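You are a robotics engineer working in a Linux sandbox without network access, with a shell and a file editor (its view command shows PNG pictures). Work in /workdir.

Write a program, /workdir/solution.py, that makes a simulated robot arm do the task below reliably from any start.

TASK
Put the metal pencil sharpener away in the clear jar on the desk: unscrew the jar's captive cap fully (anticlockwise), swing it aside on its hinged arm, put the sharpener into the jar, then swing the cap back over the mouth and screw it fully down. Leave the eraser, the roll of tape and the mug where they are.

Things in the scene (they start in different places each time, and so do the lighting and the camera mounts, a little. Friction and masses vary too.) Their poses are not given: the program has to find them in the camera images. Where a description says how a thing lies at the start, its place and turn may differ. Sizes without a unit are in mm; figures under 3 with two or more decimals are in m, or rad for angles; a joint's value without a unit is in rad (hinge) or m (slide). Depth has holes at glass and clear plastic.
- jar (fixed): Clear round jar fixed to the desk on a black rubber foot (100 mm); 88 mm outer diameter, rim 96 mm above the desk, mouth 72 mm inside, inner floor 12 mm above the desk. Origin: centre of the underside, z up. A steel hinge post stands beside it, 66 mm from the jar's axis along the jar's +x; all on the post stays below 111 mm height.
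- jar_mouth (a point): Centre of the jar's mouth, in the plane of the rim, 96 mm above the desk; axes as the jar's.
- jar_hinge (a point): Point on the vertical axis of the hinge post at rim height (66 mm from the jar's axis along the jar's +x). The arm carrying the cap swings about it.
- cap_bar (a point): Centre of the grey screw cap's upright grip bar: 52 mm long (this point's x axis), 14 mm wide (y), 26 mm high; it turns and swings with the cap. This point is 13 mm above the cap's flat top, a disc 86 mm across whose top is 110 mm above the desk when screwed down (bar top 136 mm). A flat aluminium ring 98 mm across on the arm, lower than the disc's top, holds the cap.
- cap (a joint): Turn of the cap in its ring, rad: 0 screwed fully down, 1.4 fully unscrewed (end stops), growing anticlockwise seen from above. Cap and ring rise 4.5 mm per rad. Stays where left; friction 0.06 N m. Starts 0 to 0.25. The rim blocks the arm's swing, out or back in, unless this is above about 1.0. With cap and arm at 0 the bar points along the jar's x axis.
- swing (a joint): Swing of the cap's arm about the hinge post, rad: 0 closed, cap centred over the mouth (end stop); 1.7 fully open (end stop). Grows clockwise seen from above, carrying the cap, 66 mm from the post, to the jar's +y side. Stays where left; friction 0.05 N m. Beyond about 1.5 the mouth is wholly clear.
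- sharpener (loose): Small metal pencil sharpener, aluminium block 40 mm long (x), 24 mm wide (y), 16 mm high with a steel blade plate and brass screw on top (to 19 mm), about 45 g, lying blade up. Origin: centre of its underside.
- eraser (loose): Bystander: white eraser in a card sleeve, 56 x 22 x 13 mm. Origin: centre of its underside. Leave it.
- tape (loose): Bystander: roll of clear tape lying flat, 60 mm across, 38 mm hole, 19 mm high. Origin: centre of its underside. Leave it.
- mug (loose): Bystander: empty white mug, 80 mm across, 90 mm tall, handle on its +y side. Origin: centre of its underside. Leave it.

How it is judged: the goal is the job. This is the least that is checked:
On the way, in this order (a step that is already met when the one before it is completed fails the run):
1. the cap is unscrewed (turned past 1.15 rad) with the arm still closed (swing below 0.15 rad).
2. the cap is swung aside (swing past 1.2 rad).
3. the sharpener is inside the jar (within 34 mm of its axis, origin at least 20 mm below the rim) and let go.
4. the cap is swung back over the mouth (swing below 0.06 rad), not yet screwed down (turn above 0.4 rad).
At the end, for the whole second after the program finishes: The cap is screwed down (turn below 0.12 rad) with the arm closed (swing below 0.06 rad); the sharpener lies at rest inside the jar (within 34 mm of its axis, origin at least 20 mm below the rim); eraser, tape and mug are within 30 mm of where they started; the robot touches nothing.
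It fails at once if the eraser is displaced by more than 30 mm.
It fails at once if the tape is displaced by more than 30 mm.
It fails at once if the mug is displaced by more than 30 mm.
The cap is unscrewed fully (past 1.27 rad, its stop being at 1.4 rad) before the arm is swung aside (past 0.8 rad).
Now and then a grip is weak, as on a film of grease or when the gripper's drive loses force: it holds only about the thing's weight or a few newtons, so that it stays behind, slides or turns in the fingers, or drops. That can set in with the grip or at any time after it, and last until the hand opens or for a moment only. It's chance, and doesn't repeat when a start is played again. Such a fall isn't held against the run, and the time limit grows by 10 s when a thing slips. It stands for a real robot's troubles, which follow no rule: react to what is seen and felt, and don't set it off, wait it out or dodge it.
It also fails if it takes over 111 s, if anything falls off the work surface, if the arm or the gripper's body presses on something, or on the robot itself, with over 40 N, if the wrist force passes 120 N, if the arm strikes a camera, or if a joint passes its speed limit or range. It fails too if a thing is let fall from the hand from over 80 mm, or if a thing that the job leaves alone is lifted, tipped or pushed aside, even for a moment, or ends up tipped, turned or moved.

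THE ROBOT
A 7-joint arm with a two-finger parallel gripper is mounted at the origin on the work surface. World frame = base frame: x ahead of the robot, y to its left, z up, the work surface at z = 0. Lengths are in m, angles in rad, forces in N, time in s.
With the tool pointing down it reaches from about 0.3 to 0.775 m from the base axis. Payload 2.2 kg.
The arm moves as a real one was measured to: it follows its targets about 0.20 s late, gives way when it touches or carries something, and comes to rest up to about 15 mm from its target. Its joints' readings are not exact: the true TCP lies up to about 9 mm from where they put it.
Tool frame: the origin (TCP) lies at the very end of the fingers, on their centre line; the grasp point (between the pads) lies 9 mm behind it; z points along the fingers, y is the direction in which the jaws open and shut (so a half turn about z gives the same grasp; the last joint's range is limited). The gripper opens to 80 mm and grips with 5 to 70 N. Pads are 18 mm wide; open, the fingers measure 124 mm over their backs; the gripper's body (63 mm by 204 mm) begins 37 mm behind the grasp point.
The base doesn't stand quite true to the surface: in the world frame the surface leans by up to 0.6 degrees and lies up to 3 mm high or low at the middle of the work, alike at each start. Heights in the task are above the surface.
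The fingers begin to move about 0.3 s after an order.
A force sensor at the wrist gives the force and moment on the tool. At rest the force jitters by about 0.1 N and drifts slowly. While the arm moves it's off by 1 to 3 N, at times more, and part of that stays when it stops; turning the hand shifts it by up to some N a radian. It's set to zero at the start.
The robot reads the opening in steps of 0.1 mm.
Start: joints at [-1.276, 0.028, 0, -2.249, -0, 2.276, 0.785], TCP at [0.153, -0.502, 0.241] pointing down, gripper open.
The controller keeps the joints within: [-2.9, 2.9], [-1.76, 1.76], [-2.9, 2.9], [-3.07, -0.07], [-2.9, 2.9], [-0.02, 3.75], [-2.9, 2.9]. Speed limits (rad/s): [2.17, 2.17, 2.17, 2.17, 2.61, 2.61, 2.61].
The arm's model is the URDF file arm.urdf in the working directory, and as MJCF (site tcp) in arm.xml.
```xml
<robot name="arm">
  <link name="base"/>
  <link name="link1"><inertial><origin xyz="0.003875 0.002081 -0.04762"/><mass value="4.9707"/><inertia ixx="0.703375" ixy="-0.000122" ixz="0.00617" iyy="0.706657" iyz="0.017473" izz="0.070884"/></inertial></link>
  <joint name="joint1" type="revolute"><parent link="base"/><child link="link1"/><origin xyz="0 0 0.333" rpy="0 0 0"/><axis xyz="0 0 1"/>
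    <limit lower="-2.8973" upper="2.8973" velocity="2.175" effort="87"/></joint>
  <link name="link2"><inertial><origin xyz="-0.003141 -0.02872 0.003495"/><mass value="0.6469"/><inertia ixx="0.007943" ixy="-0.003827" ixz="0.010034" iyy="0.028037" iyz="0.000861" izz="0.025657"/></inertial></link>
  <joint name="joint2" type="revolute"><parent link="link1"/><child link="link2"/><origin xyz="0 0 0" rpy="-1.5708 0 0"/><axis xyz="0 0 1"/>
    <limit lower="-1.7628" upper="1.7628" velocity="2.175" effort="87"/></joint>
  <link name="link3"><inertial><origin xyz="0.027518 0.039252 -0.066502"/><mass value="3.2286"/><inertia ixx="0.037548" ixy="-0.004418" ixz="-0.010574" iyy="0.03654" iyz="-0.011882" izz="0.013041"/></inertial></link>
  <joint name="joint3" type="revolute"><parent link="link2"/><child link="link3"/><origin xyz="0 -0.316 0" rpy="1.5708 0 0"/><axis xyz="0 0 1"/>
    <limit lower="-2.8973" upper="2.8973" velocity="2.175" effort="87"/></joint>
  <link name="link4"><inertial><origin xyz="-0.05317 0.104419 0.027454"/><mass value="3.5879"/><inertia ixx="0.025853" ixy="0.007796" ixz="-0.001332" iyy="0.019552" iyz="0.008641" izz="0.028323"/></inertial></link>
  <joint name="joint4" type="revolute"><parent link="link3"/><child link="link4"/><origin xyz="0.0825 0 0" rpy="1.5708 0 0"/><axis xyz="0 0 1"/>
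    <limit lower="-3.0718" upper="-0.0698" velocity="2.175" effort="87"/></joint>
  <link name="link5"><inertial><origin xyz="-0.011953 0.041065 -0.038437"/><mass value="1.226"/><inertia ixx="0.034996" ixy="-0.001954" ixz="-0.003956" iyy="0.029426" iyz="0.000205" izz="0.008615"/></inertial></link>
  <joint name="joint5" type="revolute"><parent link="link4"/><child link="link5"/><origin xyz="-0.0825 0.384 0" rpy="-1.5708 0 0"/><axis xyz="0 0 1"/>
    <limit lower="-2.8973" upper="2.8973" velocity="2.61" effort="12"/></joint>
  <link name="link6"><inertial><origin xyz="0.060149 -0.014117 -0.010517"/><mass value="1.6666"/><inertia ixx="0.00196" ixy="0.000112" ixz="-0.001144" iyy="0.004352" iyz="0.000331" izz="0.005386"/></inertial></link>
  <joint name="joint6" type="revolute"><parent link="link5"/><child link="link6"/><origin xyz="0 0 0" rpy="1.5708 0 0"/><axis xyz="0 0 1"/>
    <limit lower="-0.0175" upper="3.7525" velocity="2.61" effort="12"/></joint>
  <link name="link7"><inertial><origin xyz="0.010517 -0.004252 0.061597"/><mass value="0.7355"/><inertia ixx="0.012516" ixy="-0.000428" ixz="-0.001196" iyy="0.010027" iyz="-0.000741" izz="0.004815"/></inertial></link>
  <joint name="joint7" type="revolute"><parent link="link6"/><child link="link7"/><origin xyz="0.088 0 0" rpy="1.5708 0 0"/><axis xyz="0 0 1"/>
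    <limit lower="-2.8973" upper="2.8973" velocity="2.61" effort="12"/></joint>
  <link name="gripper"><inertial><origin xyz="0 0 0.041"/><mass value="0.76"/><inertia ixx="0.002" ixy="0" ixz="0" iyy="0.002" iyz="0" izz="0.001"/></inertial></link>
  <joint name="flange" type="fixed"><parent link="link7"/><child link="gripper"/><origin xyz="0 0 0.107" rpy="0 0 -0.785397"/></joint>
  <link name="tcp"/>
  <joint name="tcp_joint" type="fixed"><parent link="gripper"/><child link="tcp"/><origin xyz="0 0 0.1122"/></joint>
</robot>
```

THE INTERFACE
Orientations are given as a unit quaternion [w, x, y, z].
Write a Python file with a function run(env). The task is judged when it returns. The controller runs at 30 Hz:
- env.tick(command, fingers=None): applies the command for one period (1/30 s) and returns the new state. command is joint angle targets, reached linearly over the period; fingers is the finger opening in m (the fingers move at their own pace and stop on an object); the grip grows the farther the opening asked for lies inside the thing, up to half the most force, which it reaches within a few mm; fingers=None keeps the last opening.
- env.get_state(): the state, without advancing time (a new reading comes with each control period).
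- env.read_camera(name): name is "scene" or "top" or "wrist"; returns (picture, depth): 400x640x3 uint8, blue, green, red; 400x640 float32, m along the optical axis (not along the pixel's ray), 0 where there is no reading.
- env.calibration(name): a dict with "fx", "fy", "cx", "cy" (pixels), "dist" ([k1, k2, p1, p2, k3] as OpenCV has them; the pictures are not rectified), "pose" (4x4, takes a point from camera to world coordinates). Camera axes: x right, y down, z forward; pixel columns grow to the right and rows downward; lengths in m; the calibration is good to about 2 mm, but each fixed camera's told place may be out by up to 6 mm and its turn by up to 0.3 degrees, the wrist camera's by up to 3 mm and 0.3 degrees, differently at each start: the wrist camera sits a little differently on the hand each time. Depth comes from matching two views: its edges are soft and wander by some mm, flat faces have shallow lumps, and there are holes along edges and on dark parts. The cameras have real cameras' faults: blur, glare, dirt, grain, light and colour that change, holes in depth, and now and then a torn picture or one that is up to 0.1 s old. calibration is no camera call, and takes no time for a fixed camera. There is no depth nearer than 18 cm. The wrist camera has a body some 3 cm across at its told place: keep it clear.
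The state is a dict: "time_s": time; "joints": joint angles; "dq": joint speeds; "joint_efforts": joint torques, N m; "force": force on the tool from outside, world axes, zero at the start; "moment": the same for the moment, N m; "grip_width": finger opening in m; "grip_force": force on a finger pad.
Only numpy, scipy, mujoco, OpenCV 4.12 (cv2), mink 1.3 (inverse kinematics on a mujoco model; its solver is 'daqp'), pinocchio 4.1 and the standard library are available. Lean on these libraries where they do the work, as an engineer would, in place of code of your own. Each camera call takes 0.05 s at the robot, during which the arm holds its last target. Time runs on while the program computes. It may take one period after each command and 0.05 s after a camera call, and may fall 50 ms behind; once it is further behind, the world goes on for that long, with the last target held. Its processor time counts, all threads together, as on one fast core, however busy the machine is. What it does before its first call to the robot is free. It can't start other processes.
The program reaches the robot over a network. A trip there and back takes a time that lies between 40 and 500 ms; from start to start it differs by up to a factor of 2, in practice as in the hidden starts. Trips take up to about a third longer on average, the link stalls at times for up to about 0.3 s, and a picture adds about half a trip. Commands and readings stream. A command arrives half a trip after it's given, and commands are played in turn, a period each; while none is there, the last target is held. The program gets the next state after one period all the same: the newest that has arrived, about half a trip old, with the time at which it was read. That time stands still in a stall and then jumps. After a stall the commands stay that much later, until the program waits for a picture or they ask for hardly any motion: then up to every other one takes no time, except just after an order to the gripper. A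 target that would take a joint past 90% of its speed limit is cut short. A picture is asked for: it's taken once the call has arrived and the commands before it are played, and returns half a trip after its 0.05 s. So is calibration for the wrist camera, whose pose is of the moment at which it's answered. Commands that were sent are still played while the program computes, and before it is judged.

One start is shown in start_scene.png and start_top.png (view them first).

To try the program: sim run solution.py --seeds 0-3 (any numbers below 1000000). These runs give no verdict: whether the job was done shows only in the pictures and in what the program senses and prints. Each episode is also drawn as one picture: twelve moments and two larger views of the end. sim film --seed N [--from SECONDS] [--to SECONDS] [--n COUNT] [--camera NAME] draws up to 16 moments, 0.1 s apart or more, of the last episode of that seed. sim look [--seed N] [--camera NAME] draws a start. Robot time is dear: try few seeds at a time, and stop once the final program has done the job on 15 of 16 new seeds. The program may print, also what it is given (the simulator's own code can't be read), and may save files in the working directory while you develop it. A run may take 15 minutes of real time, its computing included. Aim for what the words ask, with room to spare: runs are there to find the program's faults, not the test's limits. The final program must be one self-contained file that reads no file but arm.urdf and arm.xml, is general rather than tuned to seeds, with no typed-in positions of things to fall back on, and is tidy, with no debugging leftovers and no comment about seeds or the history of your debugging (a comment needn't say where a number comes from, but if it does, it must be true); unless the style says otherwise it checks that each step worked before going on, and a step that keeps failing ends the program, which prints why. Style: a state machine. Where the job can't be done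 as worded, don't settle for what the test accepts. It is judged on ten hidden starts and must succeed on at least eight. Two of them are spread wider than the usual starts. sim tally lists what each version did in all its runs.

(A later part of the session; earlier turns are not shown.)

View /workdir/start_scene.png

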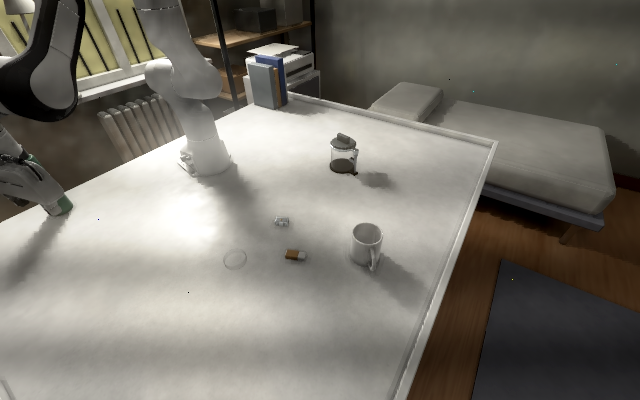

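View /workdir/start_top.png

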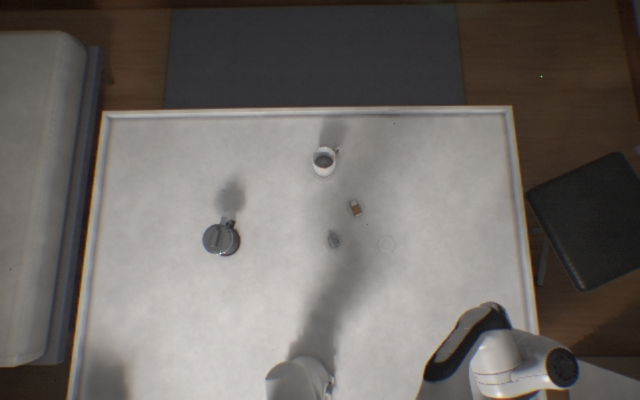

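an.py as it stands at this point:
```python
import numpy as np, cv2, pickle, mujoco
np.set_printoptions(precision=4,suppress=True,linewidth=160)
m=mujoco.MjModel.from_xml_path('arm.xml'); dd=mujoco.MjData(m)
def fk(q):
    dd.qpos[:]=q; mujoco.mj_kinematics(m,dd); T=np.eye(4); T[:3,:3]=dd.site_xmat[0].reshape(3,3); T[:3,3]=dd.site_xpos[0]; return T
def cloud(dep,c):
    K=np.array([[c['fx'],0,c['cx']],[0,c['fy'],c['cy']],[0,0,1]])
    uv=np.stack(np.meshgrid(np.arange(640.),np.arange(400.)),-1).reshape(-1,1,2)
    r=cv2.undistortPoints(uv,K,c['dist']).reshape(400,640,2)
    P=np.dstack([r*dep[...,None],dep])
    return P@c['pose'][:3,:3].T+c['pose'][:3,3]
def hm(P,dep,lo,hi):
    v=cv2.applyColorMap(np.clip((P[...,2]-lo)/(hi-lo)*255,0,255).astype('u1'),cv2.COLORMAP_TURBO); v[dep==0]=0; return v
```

```bash
cd /workdir; cat > probe1.py <<'E'
import numpy as np, pickle, os, cv2, mujoco, mink
from scipy import ndimage
m=mujoco.MjModel.from_xml_path('arm.xml'); cfg=mink.Configuration(m)
ft=mink.FrameTask('tcp','site',1.0,0.3); pt=mink.PostureTask(m,[0,0,.05,0,0,0,0]); pt.set_target(np.zeros(7))
def R(y): return np.array([[np.cos(y),np.sin(y),0],[np.sin(y),-np.cos(y),0],[0,0,-1]])
def ik(p):
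    ft.set_target(mink.SE3.from_rotation_and_translation(mink.SO3.from_matrix(R(p[3])),p[:3]))
    for i in range(3): cfg.integrate_inplace(mink.solve_ik(cfg,[ft,pt],1,'daqp',1e-6),1)
    return cfg.q.copy()
def cloud(dep,c):
    K=np.array([[c['fx'],0,c['cx']],[0,c['fy'],c['cy']],[0,0,1]])
    uv=np.stack(np.meshgrid(np.arange(640.),np.arange(400.)),-1).reshape(-1,1,2)
    r=cv2.undistortPoints(uv,K,c['dist']).reshape(400,640,2)
    return np.dstack([r*dep[...,None],dep])@c['pose'][:3,:3].T+c['pose'][:3,3]
def run(env):
    log=[];pics=[]
    def pic(n):
        r=env.read_camera(n); c=env.calibration(n); pics.append((n,r,c,env.get_state())); return r,c
    s=env.get_state(); cfg.update(s['joints'])
    cur=np.array([.153,-.502,.241,-1.276])
    (im,dep),c=pic('top'); pic('scene'); P=cloud(dep,c)
    k=(P[...,2]>.105)&(P[...,2]<.15)&(P[...,0]>.25)&(P[...,1]>-.15)&(dep>0)
    jar=np.median(P[k],0); print(jar)
    sh=P[170,320]; print(sh)
    def go(p,T,hold=1.2,f=None):
        nonlocal cur
        p=np.array(p,float); n=int(T*30)
        for i in range(n+int(hold*30)):
            u=min(1,(i+1)/n); u=u**3*(10-15*u+6*u*u); x=cur+(p-cur)*u; q=ik(x)
            log.append((x,q,env.tick(q,f)))
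        cur=p
    go([.5,-.05,.42,0],2.5); pic('wrist')
    go([jar[0],jar[1],.245,0],1.5); pic('wrist'); pic('scene')
    go([jar[0],jar[1],.245,1.5],1.5); pic('wrist')
    go([jar[0],jar[1],.245,3.0],1.5); pic('wrist')
    go([jar[0]+.005,jar[1],.245,3.0],.5);go([jar[0]+.005,jar[1]+.005,.245,3.0],.5);go([jar[0]+.005,jar[1]+.005,.24,3.0],.5)
    go([sh[0],sh[1],.17,0],2.5); pic('wrist')
    go([sh[0],sh[1],.17,0],.1,f=.024); pic('wrist')
    go([.75,-.35,.42,-.5],2.5,hold=.3); pic('scene')
    pickle.dump((log,pics),open("data/p1.pkl","wb"))
E
sed -i 's/go(\[.75,-.35,.42,-.5\]/go([.58,-.25,.30,.6]/' probe1.py
sim run probe1.py --seeds 0
python -c "
from an import *
log,pics=pickle.load(open('data/p1.pkl','rb'))
o=[]
for n,(im,dep),c,s in pics:
    if n=='wrist':
        print((np.linalg.inv(fk(s['joints']))@c['pose'])[:3].ravel())
        P=cloud(dep,c); o.append(np.hstack([im,hm(P,dep,-.01,.03),hm(P,dep,.08,.15)]))
cv2.imwrite('pics/m.png',np.vstack(o[:5]))
sc=[p[1][0] for p in pics if p[0]=='scene']
cv2.imwrite('pics/m2.png',np.hstack(sc[1:]+[o[5][:,:640]]))
for i,(x,q,s) in enumerate(log):
    if i%6==0:
        T=fk(s['joints']); print(i,round(s['time_s'],2),x,((T[:3,3]-x[:3])*1e3).round(1),((s['joints']-q)*1e3).round(1),s['force'].round(1),s['moment'].round(2),round(s['grip_width'],4))
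"
```

View /workdir/pics/m.png

View /workdir/pics/m2.png

```text
seed 0: ran (29.22 s)
  peaks (forces smoothed over 0.04 s; joint_speed as a share of its limit): {'wrist_N': 1.22, 'joint_speed': 0.76}
  printed:
    [0.56446914 0.12697792 0.11225324]
    [ 0.70429167 -0.06864161  0.0153445 ]
seed 0 drawn, picture: /workdir/pics/film_2_0.png
1 run
[ 0.0005 -0.9439 -0.3303  0.0715  1.      0.0006 -0.0002  0.0125  0.0003 -0.3303  0.9439 -0.093 ]
[ 0.0005 -0.9439 -0.3303  0.0715  1.      0.0006 -0.0002  0.0125  0.0003 -0.3303  0.9439 -0.093 ]
[ 0.0005 -0.9439 -0.3303  0.0715  1.      0.0006 -0.0002  0.0125  0.0004 -0.3303  0.9439 -0.093 ]
[ 0.0005 -0.9439 -0.3303  0.0715  1.      0.0006 -0.0002  0.0125  0.0003 -0.3303  0.9439 -0.093 ]
[ 0.0005 -0.9439 -0.3303  0.0715  1.      0.0006 -0.0002  0.0125  0.0003 -0.3303  0.9439 -0.093 ]
[ 0.0005 -0.9439 -0.3303  0.0715  1.      0.0006 -0.0002  0.0125  0.0003 -0.3303  0.9439 -0.093 ]
0 0.46 [ 0.153 -0.502  0.241 -1.276] [-0.4 -0.6  0.1] [-1.1  1.1  0.1  1.7  0.  -0.7 -1. ] [ 0.  -0.1  0. ] [-0.    0.01 -0.  ] 0.0805
6 0.66 [ 0.1554 -0.4988  0.2423 -1.267 ] [-2.8 -3.7 -1.2] [-7.3  9.4  0.1  8.4  0.   0.8  1.7] [-0.1  0.   0. ] [ 0.01  0.   -0.  ] 0.0805
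12 0.86 [ 0.1667 -0.4842  0.2481 -1.2256] [-13.3 -18.2  -7. ] [-35.4  46.9   0.1  38.2   0.    8.6  13.6] [-0.1 -0.6 -0. ] [-0.01  0.02 -0.  ] 0.0805
18 1.06 [ 0.1902 -0.4536  0.2602 -1.1394] [-29.4 -46.1 -19.1] [-85.8 121.1   0.1  91.3   0.   29.4  34.5] [-0.9  0.  -0.2] [-0.04  0.06 -0.  ] 0.0805
24 1.25 [ 0.2258 -0.4071  0.2786 -1.0082] [-46.1 -78.2 -34.3] [-152.5  199.7    0.6  132.4    0.    64.4   49.3] [-1.5 -0.6 -0.5] [-0.09  0.07 -0.  ] 0.0805
30 1.46 [ 0.2712 -0.348   0.302  -0.8412] [ -56.9 -101.   -42.9] [-219.8  228.2    3.1  125.5    0.    94.6   43.5] [-1.9 -0.9 -1.1] [-0.08  0.09  0.  ] 0.0805
36 1.66 [ 0.3222 -0.2816  0.3283 -0.6539] [ -62.9 -113.4  -46.1] [-278.5  195.1    7.1   70.     0.   114.5   28.7] [-2.2 -0.8  0.9] [-0.07  0.12  0.  ] 0.0805
42 1.86 [ 0.3735 -0.2147  0.3548 -0.465 ] [ -63.7 -112.5  -45.3] [-301.5  107.5   11.1  -16.9    0.   115.5   19.6] [-2.5 -1.9 -0.5] [-0.02  0.13  0.02] 0.0805
48 2.06 [ 0.4202 -0.154   0.3788 -0.2935] [-62.4 -99.1 -43.5] [-276.4    0.6   12.7 -112.5    0.   112.1   20.7] [-4.8 -0.6  0.2] [0.   0.17 0.03] 0.0805
54 2.26 [ 0.4577 -0.1051  0.3982 -0.1555] [-57.5 -78.1 -38.3] [-216.   -78.1   12.9 -174.5    0.   105.    33.1] [-5.3 -0.7  0.9] [-0.    0.2   0.05] 0.0805
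60 2.46 [ 0.4833 -0.0718  0.4114 -0.0615] [-47.8 -53.  -25.9] [-144.2 -114.1   12.9 -182.3    0.    89.    48.9] [-7.6 -1.8 -0.5] [-0.    0.28  0.06] 0.0805
66 2.66 [ 0.4964 -0.0546  0.4182 -0.0131] [-31.7 -28.1 -15. ] [ -79.4  -95.8   12.9 -140.7    0.    68.9   49.8] [-7.4 -2.5 -0. ] [-0.02  0.3   0.07] 0.0805
72 2.86 [ 0.4999 -0.0501  0.42   -0.0002] [-14.1  -8.4  -8.3] [-33.  -51.3  12.9 -78.9   0.   47.4  36.3] [-7.8 -3.6  0.2] [-0.06  0.29  0.07] 0.0805
78 3.05 [ 0.5  -0.05  0.42  0.  ] [-3.4  0.6 -5.4] [-12.5 -19.4  12.9 -37.6   0.   33.2  25.4] [-8.  -3.9  0.3] [-0.08  0.3   0.07] 0.0805
84 3.26 [ 0.5  -0.05  0.42  0.  ] [-0.1  1.2 -4.8] [-10.3  -7.8  12.4 -23.1   0.   27.5  19.3] [-8.2 -3.9 -0.1] [-0.12  0.31  0.07] 0.0805
90 3.46 [ 0.5  -0.05  0.42  0.  ] [ 0.1  0.7 -4.4] [-10.3  -6.9  11.6 -21.2   0.   26.   17.5] [-8.5 -3.9 -0. ] [-0.12  0.33  0.06] 0.0805
96 3.65 [ 0.5  -0.05  0.42  0.  ] [ 0.1  0.7 -4.3] [-10.3  -6.9  11.6 -21.    0.   25.8  17.3] [-8.5 -3.9 -0.1] [-0.12  0.33  0.06] 0.0805
102 3.86 [ 0.5  -0.05  0.42  0.  ] [ 0.1  0.7 -4.3] [-10.3  -6.9  11.6 -21.    0.   25.7  17.3] [-8.5 -4.  -0.1] [-0.12  0.33  0.06] 0.0805
108 4.05 [ 0.5  -0.05  0.42  0.  ] [ 0.1  0.7 -4.3] [-10.3  -6.9  11.6 -21.    0.   25.7  17.3] [-8.5 -4.  -0.2] [-0.12  0.34  0.06] 0.0805
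114 4.62 [ 0.5004 -0.0489  0.4189  0.    ] [-0.3 -0.4 -3.3] [-12.5  -8.   11.6 -19.4   0.   23.   15.1] [-8.6 -4.  -0.2] [-0.12  0.34  0.08] 0.0805
120 4.83 [ 0.5049 -0.0365  0.4066  0.    ] [ -4.9 -12.8   9. ] [-37.8 -21.1  11.6  -1.9   0.   -7.5 -10.3] [-8.6 -4.  -0.2] [-0.13  0.34  0.07] 0.0805
126 5.03 [ 0.5157 -0.0068  0.3773  0.    ] [-14.9 -38.6  35.7] [-88.8 -55.5  11.6  30.2   0.  -79.3 -69.1] [-8.4 -4.7  0.1] [-0.19  0.33  0.06] 0.0805
132 5.22 [0.5309 0.0348 0.3361 0.    ] [-23.2 -61.6  62.8] [-129.8 -102.9   11.5   47.9    0.  -154.4 -127.8] [-7.7 -6.   0.9] [-0.21  0.32  0.07] 0.0805
138 5.42 [0.5464 0.0775 0.294  0.    ] [-24.7 -67.5  70.4] [-133.3 -143.2   11.5   16.7    0.  -164.1 -136.4] [-9.  -4.1 -0.1] [-0.17  0.31  0.07] 0.0805
144 5.62 [0.5582 0.1097 0.2621 0.    ] [-22.  -54.9  57.8] [-103.7 -143.    11.5  -22.8    0.  -126.5 -109.1] [-9.2 -3.7  0.2] [-0.11  0.3   0.07] 0.0805
150 5.83 [0.5637 0.1249 0.247  0.    ] [-16.7 -30.8  31.1] [-59.3 -95.9  11.5 -38.9   0.  -66.2 -65.6] [-7.8 -4.6  0. ] [-0.06  0.27  0.07] 0.0805
156 6.03 [0.5645 0.127  0.245  0.    ] [-11.6  -8.8   5. ] [-22.3 -36.3  11.5 -32.2   0.  -17.8 -28.3] [-8.4 -3.2  0.1] [-0.06  0.28  0.07] 0.0805
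162 6.22 [0.5645 0.127  0.245  0.    ] [-6.9 -1.3 -3.6] [-11.3  -7.1  11.5 -16.4   0.   -6.1 -15.9] [-8.6 -4.3 -0.2] [-0.1   0.28  0.07] 0.0805
168 6.42 [0.5645 0.127  0.245  0.    ] [-4.6 -2.2 -2.5] [-11.2  -4.5   9.2 -10.3   0.   -6.1 -15.7] [-8.7 -4.2 -0.1] [-0.14  0.28  0.07] 0.0805
174 6.62 [0.5645 0.127  0.245  0.    ] [-4.1 -2.4 -2. ] [-11.2  -4.4   8.7  -9.1   0.   -6.1 -15.7] [-8.7 -4.1  0.1] [-0.13  0.29  0.07] 0.0805
180 6.83 [0.5645 0.127  0.245  0.    ] [-4.  -2.4 -2. ] [-11.2  -4.5   8.7  -9.1   0.   -6.1 -15.7] [-8.5 -4.   0.2] [-0.13  0.3   0.07] 0.0805
186 7.03 [0.5645 0.127  0.245  0.    ] [-4.  -2.4 -2. ] [-11.2  -4.5   8.7  -9.1   0.   -6.1 -15.7] [-8.5 -4.   0. ] [-0.13  0.29  0.07] 0.0805
192 7.83 [0.5645 0.127  0.245  0.0002] [-4.  -2.4 -2. ] [-11.2  -4.4   8.7  -9.1   0.   -6.1 -15.6] [-8.6 -4.1  0.2] [-0.12  0.29  0.07] 0.0805
198 8.03 [0.5645 0.127  0.245  0.0441] [-4.  -2.4 -2. ] [-11.2  -4.5   8.7  -9.1   0.   -6.1  28.4] [-8.5 -4.2  0.1] [-0.12  0.29  0.07] 0.0805
204 8.23 [0.5645 0.127  0.245  0.223 ] [-4.1 -2.2 -2. ] [-11.   -4.5   8.7  -9.1   0.   -6.1 206.5] [-8.5 -4.1  0.3] [-0.15  0.3   0.05] 0.0805
210 8.43 [0.5645 0.127  0.245  0.5348] [-4.3 -1.3 -2. ] [ -9.3  -4.5   8.7  -9.1   0.   -6.1 438.8] [-8.9 -5.   0.4] [-0.15  0.32  0.06] 0.0805
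216 8.63 [0.5645 0.127  0.245  0.905 ] [-4.3 -1.2 -2. ] [ -9.1  -4.5   8.7  -9.1   0.   -6.1 571.2] [-8.9 -7.8 -0.8] [-0.22  0.33  0.07] 0.0805
222 8.82 [0.5645 0.127  0.245  1.2329] [-4.2 -1.1 -1.9] [ -9.1  -4.5   8.7  -8.9   0.   -6.1 580.7] [-9.2 -8.7 -1.3] [-0.31  0.32  0.1 ] 0.0805
228 9.03 [0.5645 0.127  0.245  1.4366] [-4.1 -1.1 -1.7] [ -9.1  -4.4   8.7  -8.5   0.   -6.1 419.5] [ -8.2 -12.5   1.6] [-0.42  0.31  0.15] 0.0805
234 9.23 [0.5645 0.127  0.245  1.4988] [-4.  -1.1 -1.6] [ -9.1  -4.5   8.7  -8.3   0.   -6.1 206.6] [ -7.  -13.2  -0.4] [-0.48  0.25  0.17] 0.0805
240 9.43 [0.5645 0.127  0.245  1.5   ] [-4.  -1.1 -1.6] [-9.1 -4.5  8.7 -8.2  0.  -6.1 63.2] [ -6.  -13.9   0.4] [-0.51  0.24  0.18] 0.0805
246 9.63 [0.5645 0.127  0.245  1.5   ] [-4.  -1.1 -1.6] [-9.1 -4.5  8.7 -8.2  0.  -6.1 24.4] [ -5.5 -14.3  -0. ] [-0.52  0.22  0.17] 0.0805
252 9.83 [0.5645 0.127  0.245  1.5   ] [-4.  -1.1 -1.6] [-9.1 -4.5  8.7 -8.2  0.  -6.1 17.8] [ -5.7 -14.4   0.1] [-0.52  0.22  0.16] 0.0805
258 10.03 [0.5645 0.127  0.245  1.5   ] [-4.  -1.1 -1.6] [-9.1 -4.5  8.7 -8.2  0.  -6.1 16.7] [ -5.7 -14.4  -0.2] [-0.52  0.22  0.16] 0.0805
264 10.22 [0.5645 0.127  0.245  1.5   ] [-4.  -1.1 -1.6] [-9.1 -4.5  8.7 -8.2  0.  -6.1 16.5] [ -5.8 -14.3   0.1] [-0.52  0.22  0.16] 0.0805
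270 10.43 [0.5645 0.127  0.245  1.5   ] [-4.  -1.1 -1.6] [-9.1 -4.5  8.7 -8.2  0.  -6.1 16.4] [ -5.7 -14.5  -0.1] [-0.52  0.21  0.16] 0.0805
276 10.99 [0.5645 0.127  0.245  1.5092] [-4.  -1.1 -1.6] [-9.1 -4.5  8.7 -8.2  0.  -6.1 25.6] [ -5.8 -14.3  -0.1] [-0.52  0.22  0.16] 0.0805
282 11.19 [0.5645 0.127  0.245  1.6146] [-4.  -1.1 -1.6] [ -9.1  -4.5   8.7  -8.2   0.   -6.1 129.6] [ -5.9 -14.3  -0. ] [-0.53  0.22  0.15] 0.0805
288 11.4 [0.5645 0.127  0.245  1.8658] [-4.  -1.1 -1.6] [ -9.1  -4.5   8.7  -8.2   0.   -6.1 332.6] [ -5.3 -14.8  -0.2] [-0.53  0.2   0.14] 0.0805
294 11.6 [0.5645 0.127  0.245  2.2188] [-4.  -1.1 -1.6] [ -9.1  -4.4   8.7  -8.2   0.   -6.1 518.3] [ -4.6 -15.1  -0. ] [-0.56  0.16  0.14] 0.0805
300 11.8 [0.5645 0.127  0.245  2.5803] [-4.  -1.1 -1.6] [ -9.1  -4.5   8.7  -8.2   0.   -6.1 588. ] [ -2.3 -15.5   0.2] [-0.58  0.07  0.14] 0.0805
306 12.0 [0.5645 0.127  0.245  2.8534] [-4.  -1.1 -1.6] [ -9.1  -4.5   8.7  -8.2   0.   -6.1 507.2] [  1.2 -15.9  -0.8] [-0.57 -0.03  0.14] 0.0805
312 12.2 [0.5645 0.127  0.245  2.9827] [-4.  -1.1 -1.6] [ -9.1  -4.5   8.7  -8.2   0.   -6.1 313.7] [  3.3 -14.7   0.6] [-0.53 -0.11  0.13] 0.0805
318 12.4 [0.5645 0.127  0.245  3.    ] [-4.  -1.1 -1.6] [ -9.1  -4.4   8.7  -8.2   0.   -6.1 118.4] [  3.6 -12.6  -0.7] [-0.49 -0.15  0.13] 0.0805
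324 12.6 [0.5645 0.127  0.245  3.    ] [-4.  -1.1 -1.6] [-9.1 -4.5  8.7 -8.2  0.  -6.1 35.8] [  5.  -12.1   0. ] [-0.48 -0.18  0.11] 0.0805
330 12.8 [0.5645 0.127  0.245  3.    ] [-4.  -1.1 -1.6] [-9.1 -4.5  8.7 -8.2  0.  -6.1 19.7] [  4.8 -12.1  -0.2] [-0.47 -0.19  0.11] 0.0805
336 13.0 [0.5645 0.127  0.245  3.    ] [-4.  -1.1 -1.6] [-9.1 -4.5  8.7 -8.2  0.  -6.1 17. ] [  4.9 -12.3  -0.3] [-0.48 -0.18  0.1 ] 0.0805
342 13.19 [0.5645 0.127  0.245  3.    ] [-4.  -1.1 -1.6] [-9.1 -4.5  8.7 -8.2  0.  -6.1 16.5] [  5.  -12.2  -0.2] [-0.47 -0.19  0.1 ] 0.0805
348 13.4 [0.5645 0.127  0.245  3.    ] [-4.  -1.1 -1.6] [-9.1 -4.5  8.7 -8.2  0.  -6.1 16.4] [  4.8 -12.3  -0.2] [-0.48 -0.17  0.1 ] 0.0805
354 13.97 [0.5645 0.127  0.245  3.    ] [-4.  -1.1 -1.6] [-9.1 -4.5  8.7 -8.3  0.  -6.1 16.4] [  4.8 -12.3  -0.2] [-0.47 -0.19  0.1 ] 0.0805
360 14.17 [0.5667 0.127  0.245  3.    ] [-6.2 -1.1 -1.6] [ -8.3 -10.4   8.7 -16.4   0.   -3.9  17.3] [  4.8 -12.2  -0.1] [-0.47 -0.18  0.1 ] 0.0805
366 14.37 [0.5694 0.127  0.245  3.    ] [-8.8 -1.1 -1.5] [ -7.2 -17.7   8.7 -26.4   0.   -1.   18.1] [  4.7 -12.3  -0.2] [-0.48 -0.18  0.1 ] 0.0805
372 14.56 [0.5695 0.127  0.245  3.    ] [-7.1 -0.7 -0.9] [ -7.2 -14.7   8.7 -21.2   0.   -0.9  17.8] [  4.9 -12.4  -0.1] [-0.47 -0.18  0.1 ] 0.0805
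378 14.77 [0.5695 0.127  0.245  3.    ] [-5.3 -0.3 -1.2] [ -7.2  -9.7   8.7 -15.3   0.   -0.9  17.6] [  4.9 -12.2  -0.1] [-0.47 -0.18  0.09] 0.0805
384 14.96 [0.5695 0.127  0.245  3.    ] [-4.9 -0.2 -1.5] [ -7.2  -8.1   8.7 -13.9   0.   -0.9  17.6] [  4.8 -12.2  -0.2] [-0.47 -0.17  0.09] 0.0805
390 15.17 [0.5695 0.127  0.245  3.    ] [-4.8 -0.2 -1.5] [ -7.2  -8.    8.7 -13.7   0.   -0.9  17.6] [  4.6 -12.2  -0.1] [-0.48 -0.17  0.1 ] 0.0805
396 15.37 [0.5695 0.127  0.245  3.    ] [-4.8 -0.2 -1.5] [ -7.2  -8.    8.7 -13.6   0.   -0.9  17.6] [  4.7 -12.2  -0.3] [-0.48 -0.17  0.09] 0.0805
402 15.57 [0.5695 0.127  0.245  3.    ] [-4.8 -0.1 -1.5] [ -7.2  -8.    8.7 -13.6   0.   -0.9  17.6] [  4.8 -12.3  -0.2] [-0.48 -0.18  0.1 ] 0.0805
408 15.77 [0.5695 0.1276 0.245  3.    ] [-4.8 -0.8 -1.5] [ -8.2  -8.4   8.7 -14.2   0.   -0.8  16.5] [  4.8 -12.4  -0.1] [-0.48 -0.17  0.1 ] 0.0805
414 15.97 [0.5695 0.1309 0.245  3.    ] [-4.8 -4.1 -1.5] [-13.8 -10.4   8.7 -17.    0.    0.   11. ] [  4.8 -12.3  -0.3] [-0.48 -0.17  0.1 ] 0.0805
420 16.17 [0.5695 0.132  0.245  3.    ] [-4.6 -4.6 -1.4] [-14.7 -10.6   8.7 -17.    0.    0.3   9.2] [  4.8 -12.6  -0.1] [-0.49 -0.18  0.09] 0.0805
426 16.37 [0.5695 0.132  0.245  3.    ] [-4.6 -2.2 -1.4] [-10.6  -9.1   8.7 -15.1   0.    0.3   9.2] [  4.8 -12.6  -0.1] [-0.46 -0.17  0.09] 0.0805
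432 16.57 [0.5695 0.132  0.245  3.    ] [-4.5 -1.5 -1.5] [ -9.6  -8.4   8.7 -14.4   0.    0.3   9.2] [  5.  -12.2  -0.2] [-0.48 -0.18  0.1 ] 0.0805
438 16.77 [0.5695 0.132  0.245  3.    ] [-4.5 -1.5 -1.5] [ -9.6  -8.3   8.7 -14.2   0.    0.3   9.2] [  4.8 -12.3  -0.2] [-0.47 -0.18  0.09] 0.0805
444 16.97 [0.5695 0.132  0.245  3.    ] [-4.4 -1.5 -1.5] [ -9.6  -8.3   8.7 -14.2   0.    0.3   9.2] [  4.8 -12.4  -0.3] [-0.48 -0.18  0.09] 0.0805
450 17.17 [0.5695 0.132  0.245  3.    ] [-4.4 -1.5 -1.5] [ -9.6  -8.3   8.7 -14.2   0.    0.3   9.2] [  4.8 -12.3  -0.1] [-0.48 -0.18  0.1 ] 0.0805
456 17.37 [0.5695 0.132  0.245  3.    ] [-4.4 -1.5 -1.5] [ -9.6  -8.3   8.7 -14.2   0.    0.2   9.2] [  4.8 -12.3  -0.2] [-0.48 -0.17  0.1 ] 0.0805
462 17.57 [0.5695 0.132  0.2428 3.    ] [-4.4 -1.5  0.7] [ -9.6 -11.1   8.7 -12.    0.   -4.8   9.2] [  4.8 -12.2  -0.4] [-0.49 -0.17  0.09] 0.0805
468 17.77 [0.5695 0.132  0.2401 3.    ] [-4.5 -1.5  3.1] [ -9.6 -14.    8.7  -9.3   0.  -11.    9.2] [  4.6 -12.2  -0.2] [-0.46 -0.18  0.09] 0.0805
474 17.96 [0.5695 0.132  0.24   3.    ] [-4.8 -1.6  0.9] [ -9.6 -10.3   8.7  -9.2   0.  -11.2   9.2] [  4.7 -11.8   0.1] [-0.47 -0.19  0.1 ] 0.0805
480 18.17 [0.5695 0.132  0.24   3.    ] [-5.1 -1.7 -1.1] [ -9.6  -6.8   8.7  -9.2   0.  -11.1   9.2] [  5.  -12.1  -0.2] [-0.47 -0.19  0.1 ] 0.0805
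486 18.37 [0.5695 0.132  0.24   3.    ] [-5.1 -1.7 -1.2] [ -9.6  -6.6   8.7  -9.2   0.  -11.1   9.2] [  4.8 -12.3  -0.1] [-0.47 -0.19  0.09] 0.0805
492 18.57 [0.5695 0.132  0.24   3.    ] [-5.1 -1.7 -1.2] [ -9.6  -6.6   8.7  -9.2   0.  -11.1   9.2] [  4.9 -12.2  -0.1] [-0.47 -0.2   0.1 ] 0.0805
498 18.77 [0.5695 0.132  0.24   3.    ] [-5.1 -1.7 -1.2] [ -9.6  -6.6   8.7  -9.2   0.  -11.1   9.2] [  4.8 -12.2  -0.2] [-0.48 -0.2   0.1 ] 0.0805
504 18.97 [0.5695 0.132  0.24   3.    ] [-5.1 -1.7 -1.2] [ -9.6  -6.6   8.7  -9.2   0.  -11.1   9.2] [  4.8 -12.1  -0.2] [-0.48 -0.19  0.1 ] 0.0805
510 19.17 [0.5697 0.1317 0.2399 2.9958] [-5.3 -1.4 -1.1] [ -9.1  -7.    8.7  -9.6   0.  -11.2   5.6] [  5.  -12.1  -0.2] [-0.47 -0.19  0.1 ] 0.0805
516 19.36 [0.5721 0.1281 0.2387 2.9424] [-7.7  2.2  0.2] [ -2.2 -13.    8.7 -14.4   0.  -12.3 -41. ] [  4.7 -12.2  -0.3] [-0.47 -0.19  0.1 ] 0.0805
522 19.57 [0.5787 0.1182 0.2352 2.794 ] [-14.   11.    3.5] [  16.7  -29.3    6.6  -28.2    0.   -14.4 -165.4] [  4.9 -12.3  -0.1] [-0.45 -0.18  0.12] 0.0805
528 19.77 [0.5903 0.101  0.2292 2.5369] [-22.4  22.8   8. ] [  46.4  -53.4   -1.2  -50.3    0.   -15.4 -315.5] [  4.2 -12.8   0.2] [-0.45 -0.14  0.12] 0.0805
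534 19.97 [0.6062 0.0773 0.2209 2.1826] [-30.6  33.9  12.5] [  67.7  -79.9   -3.7  -77.8    0.   -12.9 -460.2] [  3.1 -14.5   0.3] [-0.48 -0.1   0.13] 0.0805
540 20.17 [0.6252 0.0491 0.2111 1.761 ] [-36.7  41.1  15.9] [  78.5 -104.8   -4.7 -108.2    0.    -6.  -576.6] [  1.3 -15.8   0.2] [-0.53 -0.03  0.15] 0.0805
546 20.37 [0.6453 0.0192 0.2006 1.3131] [-40.3  44.6  18. ] [  81.1 -124.2   -5.6 -136.9    0.     4.5 -642.6] [ -2.  -16.1   0.5] [-0.56  0.08  0.17] 0.0805
552 20.57 [ 0.6646 -0.0095  0.1906  0.884 ] [-40.6  44.   18.3] [  75.9 -134.2   -6.3 -157.9    0.    17.2 -646.5] [ -4.7 -14.7  -0.1] [-0.52  0.2   0.17] 0.0805
558 20.77 [ 0.6811 -0.0341  0.182   0.516 ] [-36.9  39.1  16.4] [  64.4 -131.4   -6.6 -165.9    0.    33.2 -587.2] [ -8.9 -12.6  -1.1] [-0.46  0.28  0.15] 0.0805
564 20.97 [ 0.6934 -0.0525  0.1756  0.2414] [-29.7  30.5  12.5] [  49.1 -114.8   -6.7 -156.3    0.    48.8 -473.5] [ -8.  -11.2  -1.3] [-0.36  0.35  0.11] 0.0805
570 21.17 [ 0.7009 -0.0636  0.1718  0.075 ] [-21.1  19.9   7.3] [  32.7  -86.4   -6.7 -127.5    0.    53.4 -326. ] [-8.  -7.7  0.2] [-0.27  0.36  0.09] 0.0805
576 21.37 [ 0.7039 -0.0681  0.1702  0.008 ] [-12.8   9.5   2.7] [  18.3  -53.3   -6.7  -85.5    0.    43.8 -176.2] [-9.1 -5.6  0.2] [-0.21  0.34  0.07] 0.0805
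582 21.56 [ 0.7043 -0.0686  0.17    0.    ] [-6.4  2.6 -0.4] [  9.2 -27.2  -6.7 -50.    0.   33.8 -69.7] [-9.  -4.4 -0.5] [-0.18  0.32  0.06] 0.0805
588 21.77 [ 0.7043 -0.0686  0.17    0.    ] [-3.1  0.6 -1.7] [  6.8 -14.2  -6.7 -31.5   0.   28.2 -24.7] [-8.2 -3.6  0.2] [-0.13  0.32  0.06] 0.0805
594 21.97 [ 0.7043 -0.0686  0.17    0.    ] [-2.3  0.6 -1.6] [  6.8 -11.7  -6.7 -27.1   0.   26.3 -16.3] [-8.5 -3.9  0.2] [-0.13  0.33  0.06] 0.0805
600 22.17 [ 0.7043 -0.0686  0.17    0.    ] [-2.1  0.5 -1.3] [  6.8 -11.7  -6.7 -26.3   0.   25.7 -14.9] [-8.5 -3.9  0. ] [-0.12  0.33  0.07] 0.0805
606 22.37 [ 0.7043 -0.0686  0.17    0.    ] [-2.1  0.5 -1.3] [  6.8 -11.7  -6.7 -26.3   0.   25.6 -14.7] [-8.4 -3.7  0.1] [-0.12  0.33  0.07] 0.0805
612 22.57 [ 0.7043 -0.0686  0.17    0.    ] [-2.1  0.5 -1.3] [  6.8 -11.7  -6.7 -26.3   0.   25.6 -14.6] [-8.4 -4.1  0.1] [-0.13  0.33  0.07] 0.0805
618 23.13 [ 0.7043 -0.0686  0.17    0.    ] [-2.1  0.5 -1.3] [  6.8 -11.7  -6.7 -26.3   0.   25.6 -14.6] [-8.4 -4.   0.1] [-0.13  0.33  0.07] 0.0805
624 23.34 [ 0.7043 -0.0686  0.17    0.    ] [-2.1  0.5 -1.3] [  6.8 -11.7  -6.7 -26.3   0.   25.6 -14.6] [-8.4 -4.  -0. ] [-0.13  0.32  0.07] 0.0805
630 23.53 [ 0.7043 -0.0686  0.17    0.    ] [-2.1  0.5 -1.3] [  6.8 -11.7  -6.7 -26.3   0.   25.6 -14.6] [-8.5 -3.8 -0. ] [-0.14  0.32  0.07] 0.0805
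636 23.73 [ 0.7043 -0.0686  0.17    0.    ] [-2.1  0.5 -1.3] [  6.8 -11.7  -6.7 -26.3   0.   25.6 -14.6] [-8.6 -4.   0. ] [-0.13  0.32  0.07] 0.0648
642 23.94 [ 0.7043 -0.0686  0.17    0.    ] [-2.1  0.5 -1.3] [  6.8 -11.7  -6.7 -26.3   0.   25.6 -14.6] [-8.3 -3.9  0.2] [-0.13  0.32  0.08] 0.044
648 24.14 [ 0.7043 -0.0686  0.17    0.    ] [-2.1  0.5 -1.3] [  6.8 -11.7  -6.7 -26.3   0.   25.6 -14.6] [-8.5 -4.   0. ] [-0.14  0.33  0.07] 0.0257
654 24.34 [ 0.7043 -0.0686  0.17    0.    ] [-2.1  0.5 -1.3] [  6.8 -11.7  -6.7 -26.3   0.   25.6 -14.6] [-8.5 -4.1  0. ] [-0.13  0.33  0.07] 0.024
660 24.91 [ 0.7041 -0.0689  0.1702  0.0008] [-2.   0.8 -1.5] [  7.2 -11.   -6.7 -25.6   0.   25.6 -13.4] [-8.6 -4.   0. ] [-0.12  0.33  0.07] 0.024
666 25.12 [ 0.7019 -0.0721  0.1725  0.0115] [ 0.3  4.  -3.8] [ 12.   -1.8  -6.7 -16.4   0.   25.6   2.2] [-8.6 -4.2  0.1] [-0.12  0.32  0.06] 0.024
672 25.32 [ 0.6958 -0.0811  0.1789  0.0412] [  6.4  12.6 -10.3] [25.1 23.1 -6.7  8.   0.  26.1 45.5] [-8.5 -4.   0.1] [-0.11  0.34  0.07] 0.024
678 25.51 [ 0.6851 -0.0966  0.1901  0.0926] [ 16.6  24.  -21.3] [ 43.2  64.4  -6.7  46.6   0.   28.8 115.5] [-8.  -4.2 -0.2] [-0.1   0.32  0.07] 0.024
684 25.71 [ 0.6704 -0.1181  0.2054  0.1635] [ 29.5  33.1 -31.5] [ 59.8 109.7  -6.7  92.5   0.   28.5 171.7] [-9.1 -3.8 -0.4] [-0.1   0.32  0.07] 0.024
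690 25.92 [ 0.653  -0.1435  0.2237  0.2478] [ 40.   37.3 -35.4] [ 70.6 136.3  -6.7 121.7   0.   27.8 207.6] [-8.4 -4.4 -0.4] [-0.14  0.32  0.08] 0.024
696 26.12 [ 0.6344 -0.1706  0.2431  0.3374] [ 44.5  39.  -37.1] [ 77.6 141.2  -6.7 120.1   0.   34.2 229. ] [-8.  -6.1  0.2] [-0.17  0.33  0.08] 0.024
702 26.31 [ 0.6166 -0.1966  0.2617  0.4232] [ 45.   38.3 -36.6] [ 80.2 133.1  -6.7 104.4   0.   41.2 235.4] [-8.8 -5.7 -0.6] [-0.19  0.35  0.09] 0.024
708 26.51 [ 0.6014 -0.2188  0.2776  0.4968] [ 41.   32.7 -32.3] [ 73.4 113.1  -6.7  81.6   0.   43.2 214.6] [-8.7 -6.   0. ] [-0.23  0.37  0.09] 0.024
714 26.72 [ 0.59   -0.2354  0.2895  0.5517] [ 33.5  23.4 -25. ] [ 58.3  87.3  -6.7  60.2   0.   38.5 170.1] [-9.9 -7.6  0. ] [-0.27  0.37  0.1 ] 0.024
720 26.92 [ 0.5831 -0.2455  0.2967  0.585 ] [ 25.5  13.8 -17.4] [ 41.3  65.   -6.7  46.2   0.   30.1 120. ] [-9.5 -7.3 -0.3] [-0.29  0.39  0.1 ] 0.024
726 26.92 [ 0.5803 -0.2495  0.2997  0.5984] [ 28.3  17.9 -20.3] [ 48.9  70.3  -6.7  46.2   0.   35.4 141.1] [-9.5 -7.3 -0.3] [-0.29  0.39  0.1 ] 0.024
732 27.31 [ 0.58 -0.25  0.3   0.6 ] [14.9  2.  -7.4] [18.5 38.8 -6.7 33.6  0.  17.1 50.5] [-9.  -8.1 -0.5] [-0.28  0.37  0.1 ] 0.024
738 27.52 [ 0.58 -0.25  0.3   0.6 ] [13.5  0.8 -6.7] [15.9 36.5 -6.7 32.5  0.  14.4 32.3] [-8.8 -7.8  0.1] [-0.27  0.37  0.11] 0.024
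```

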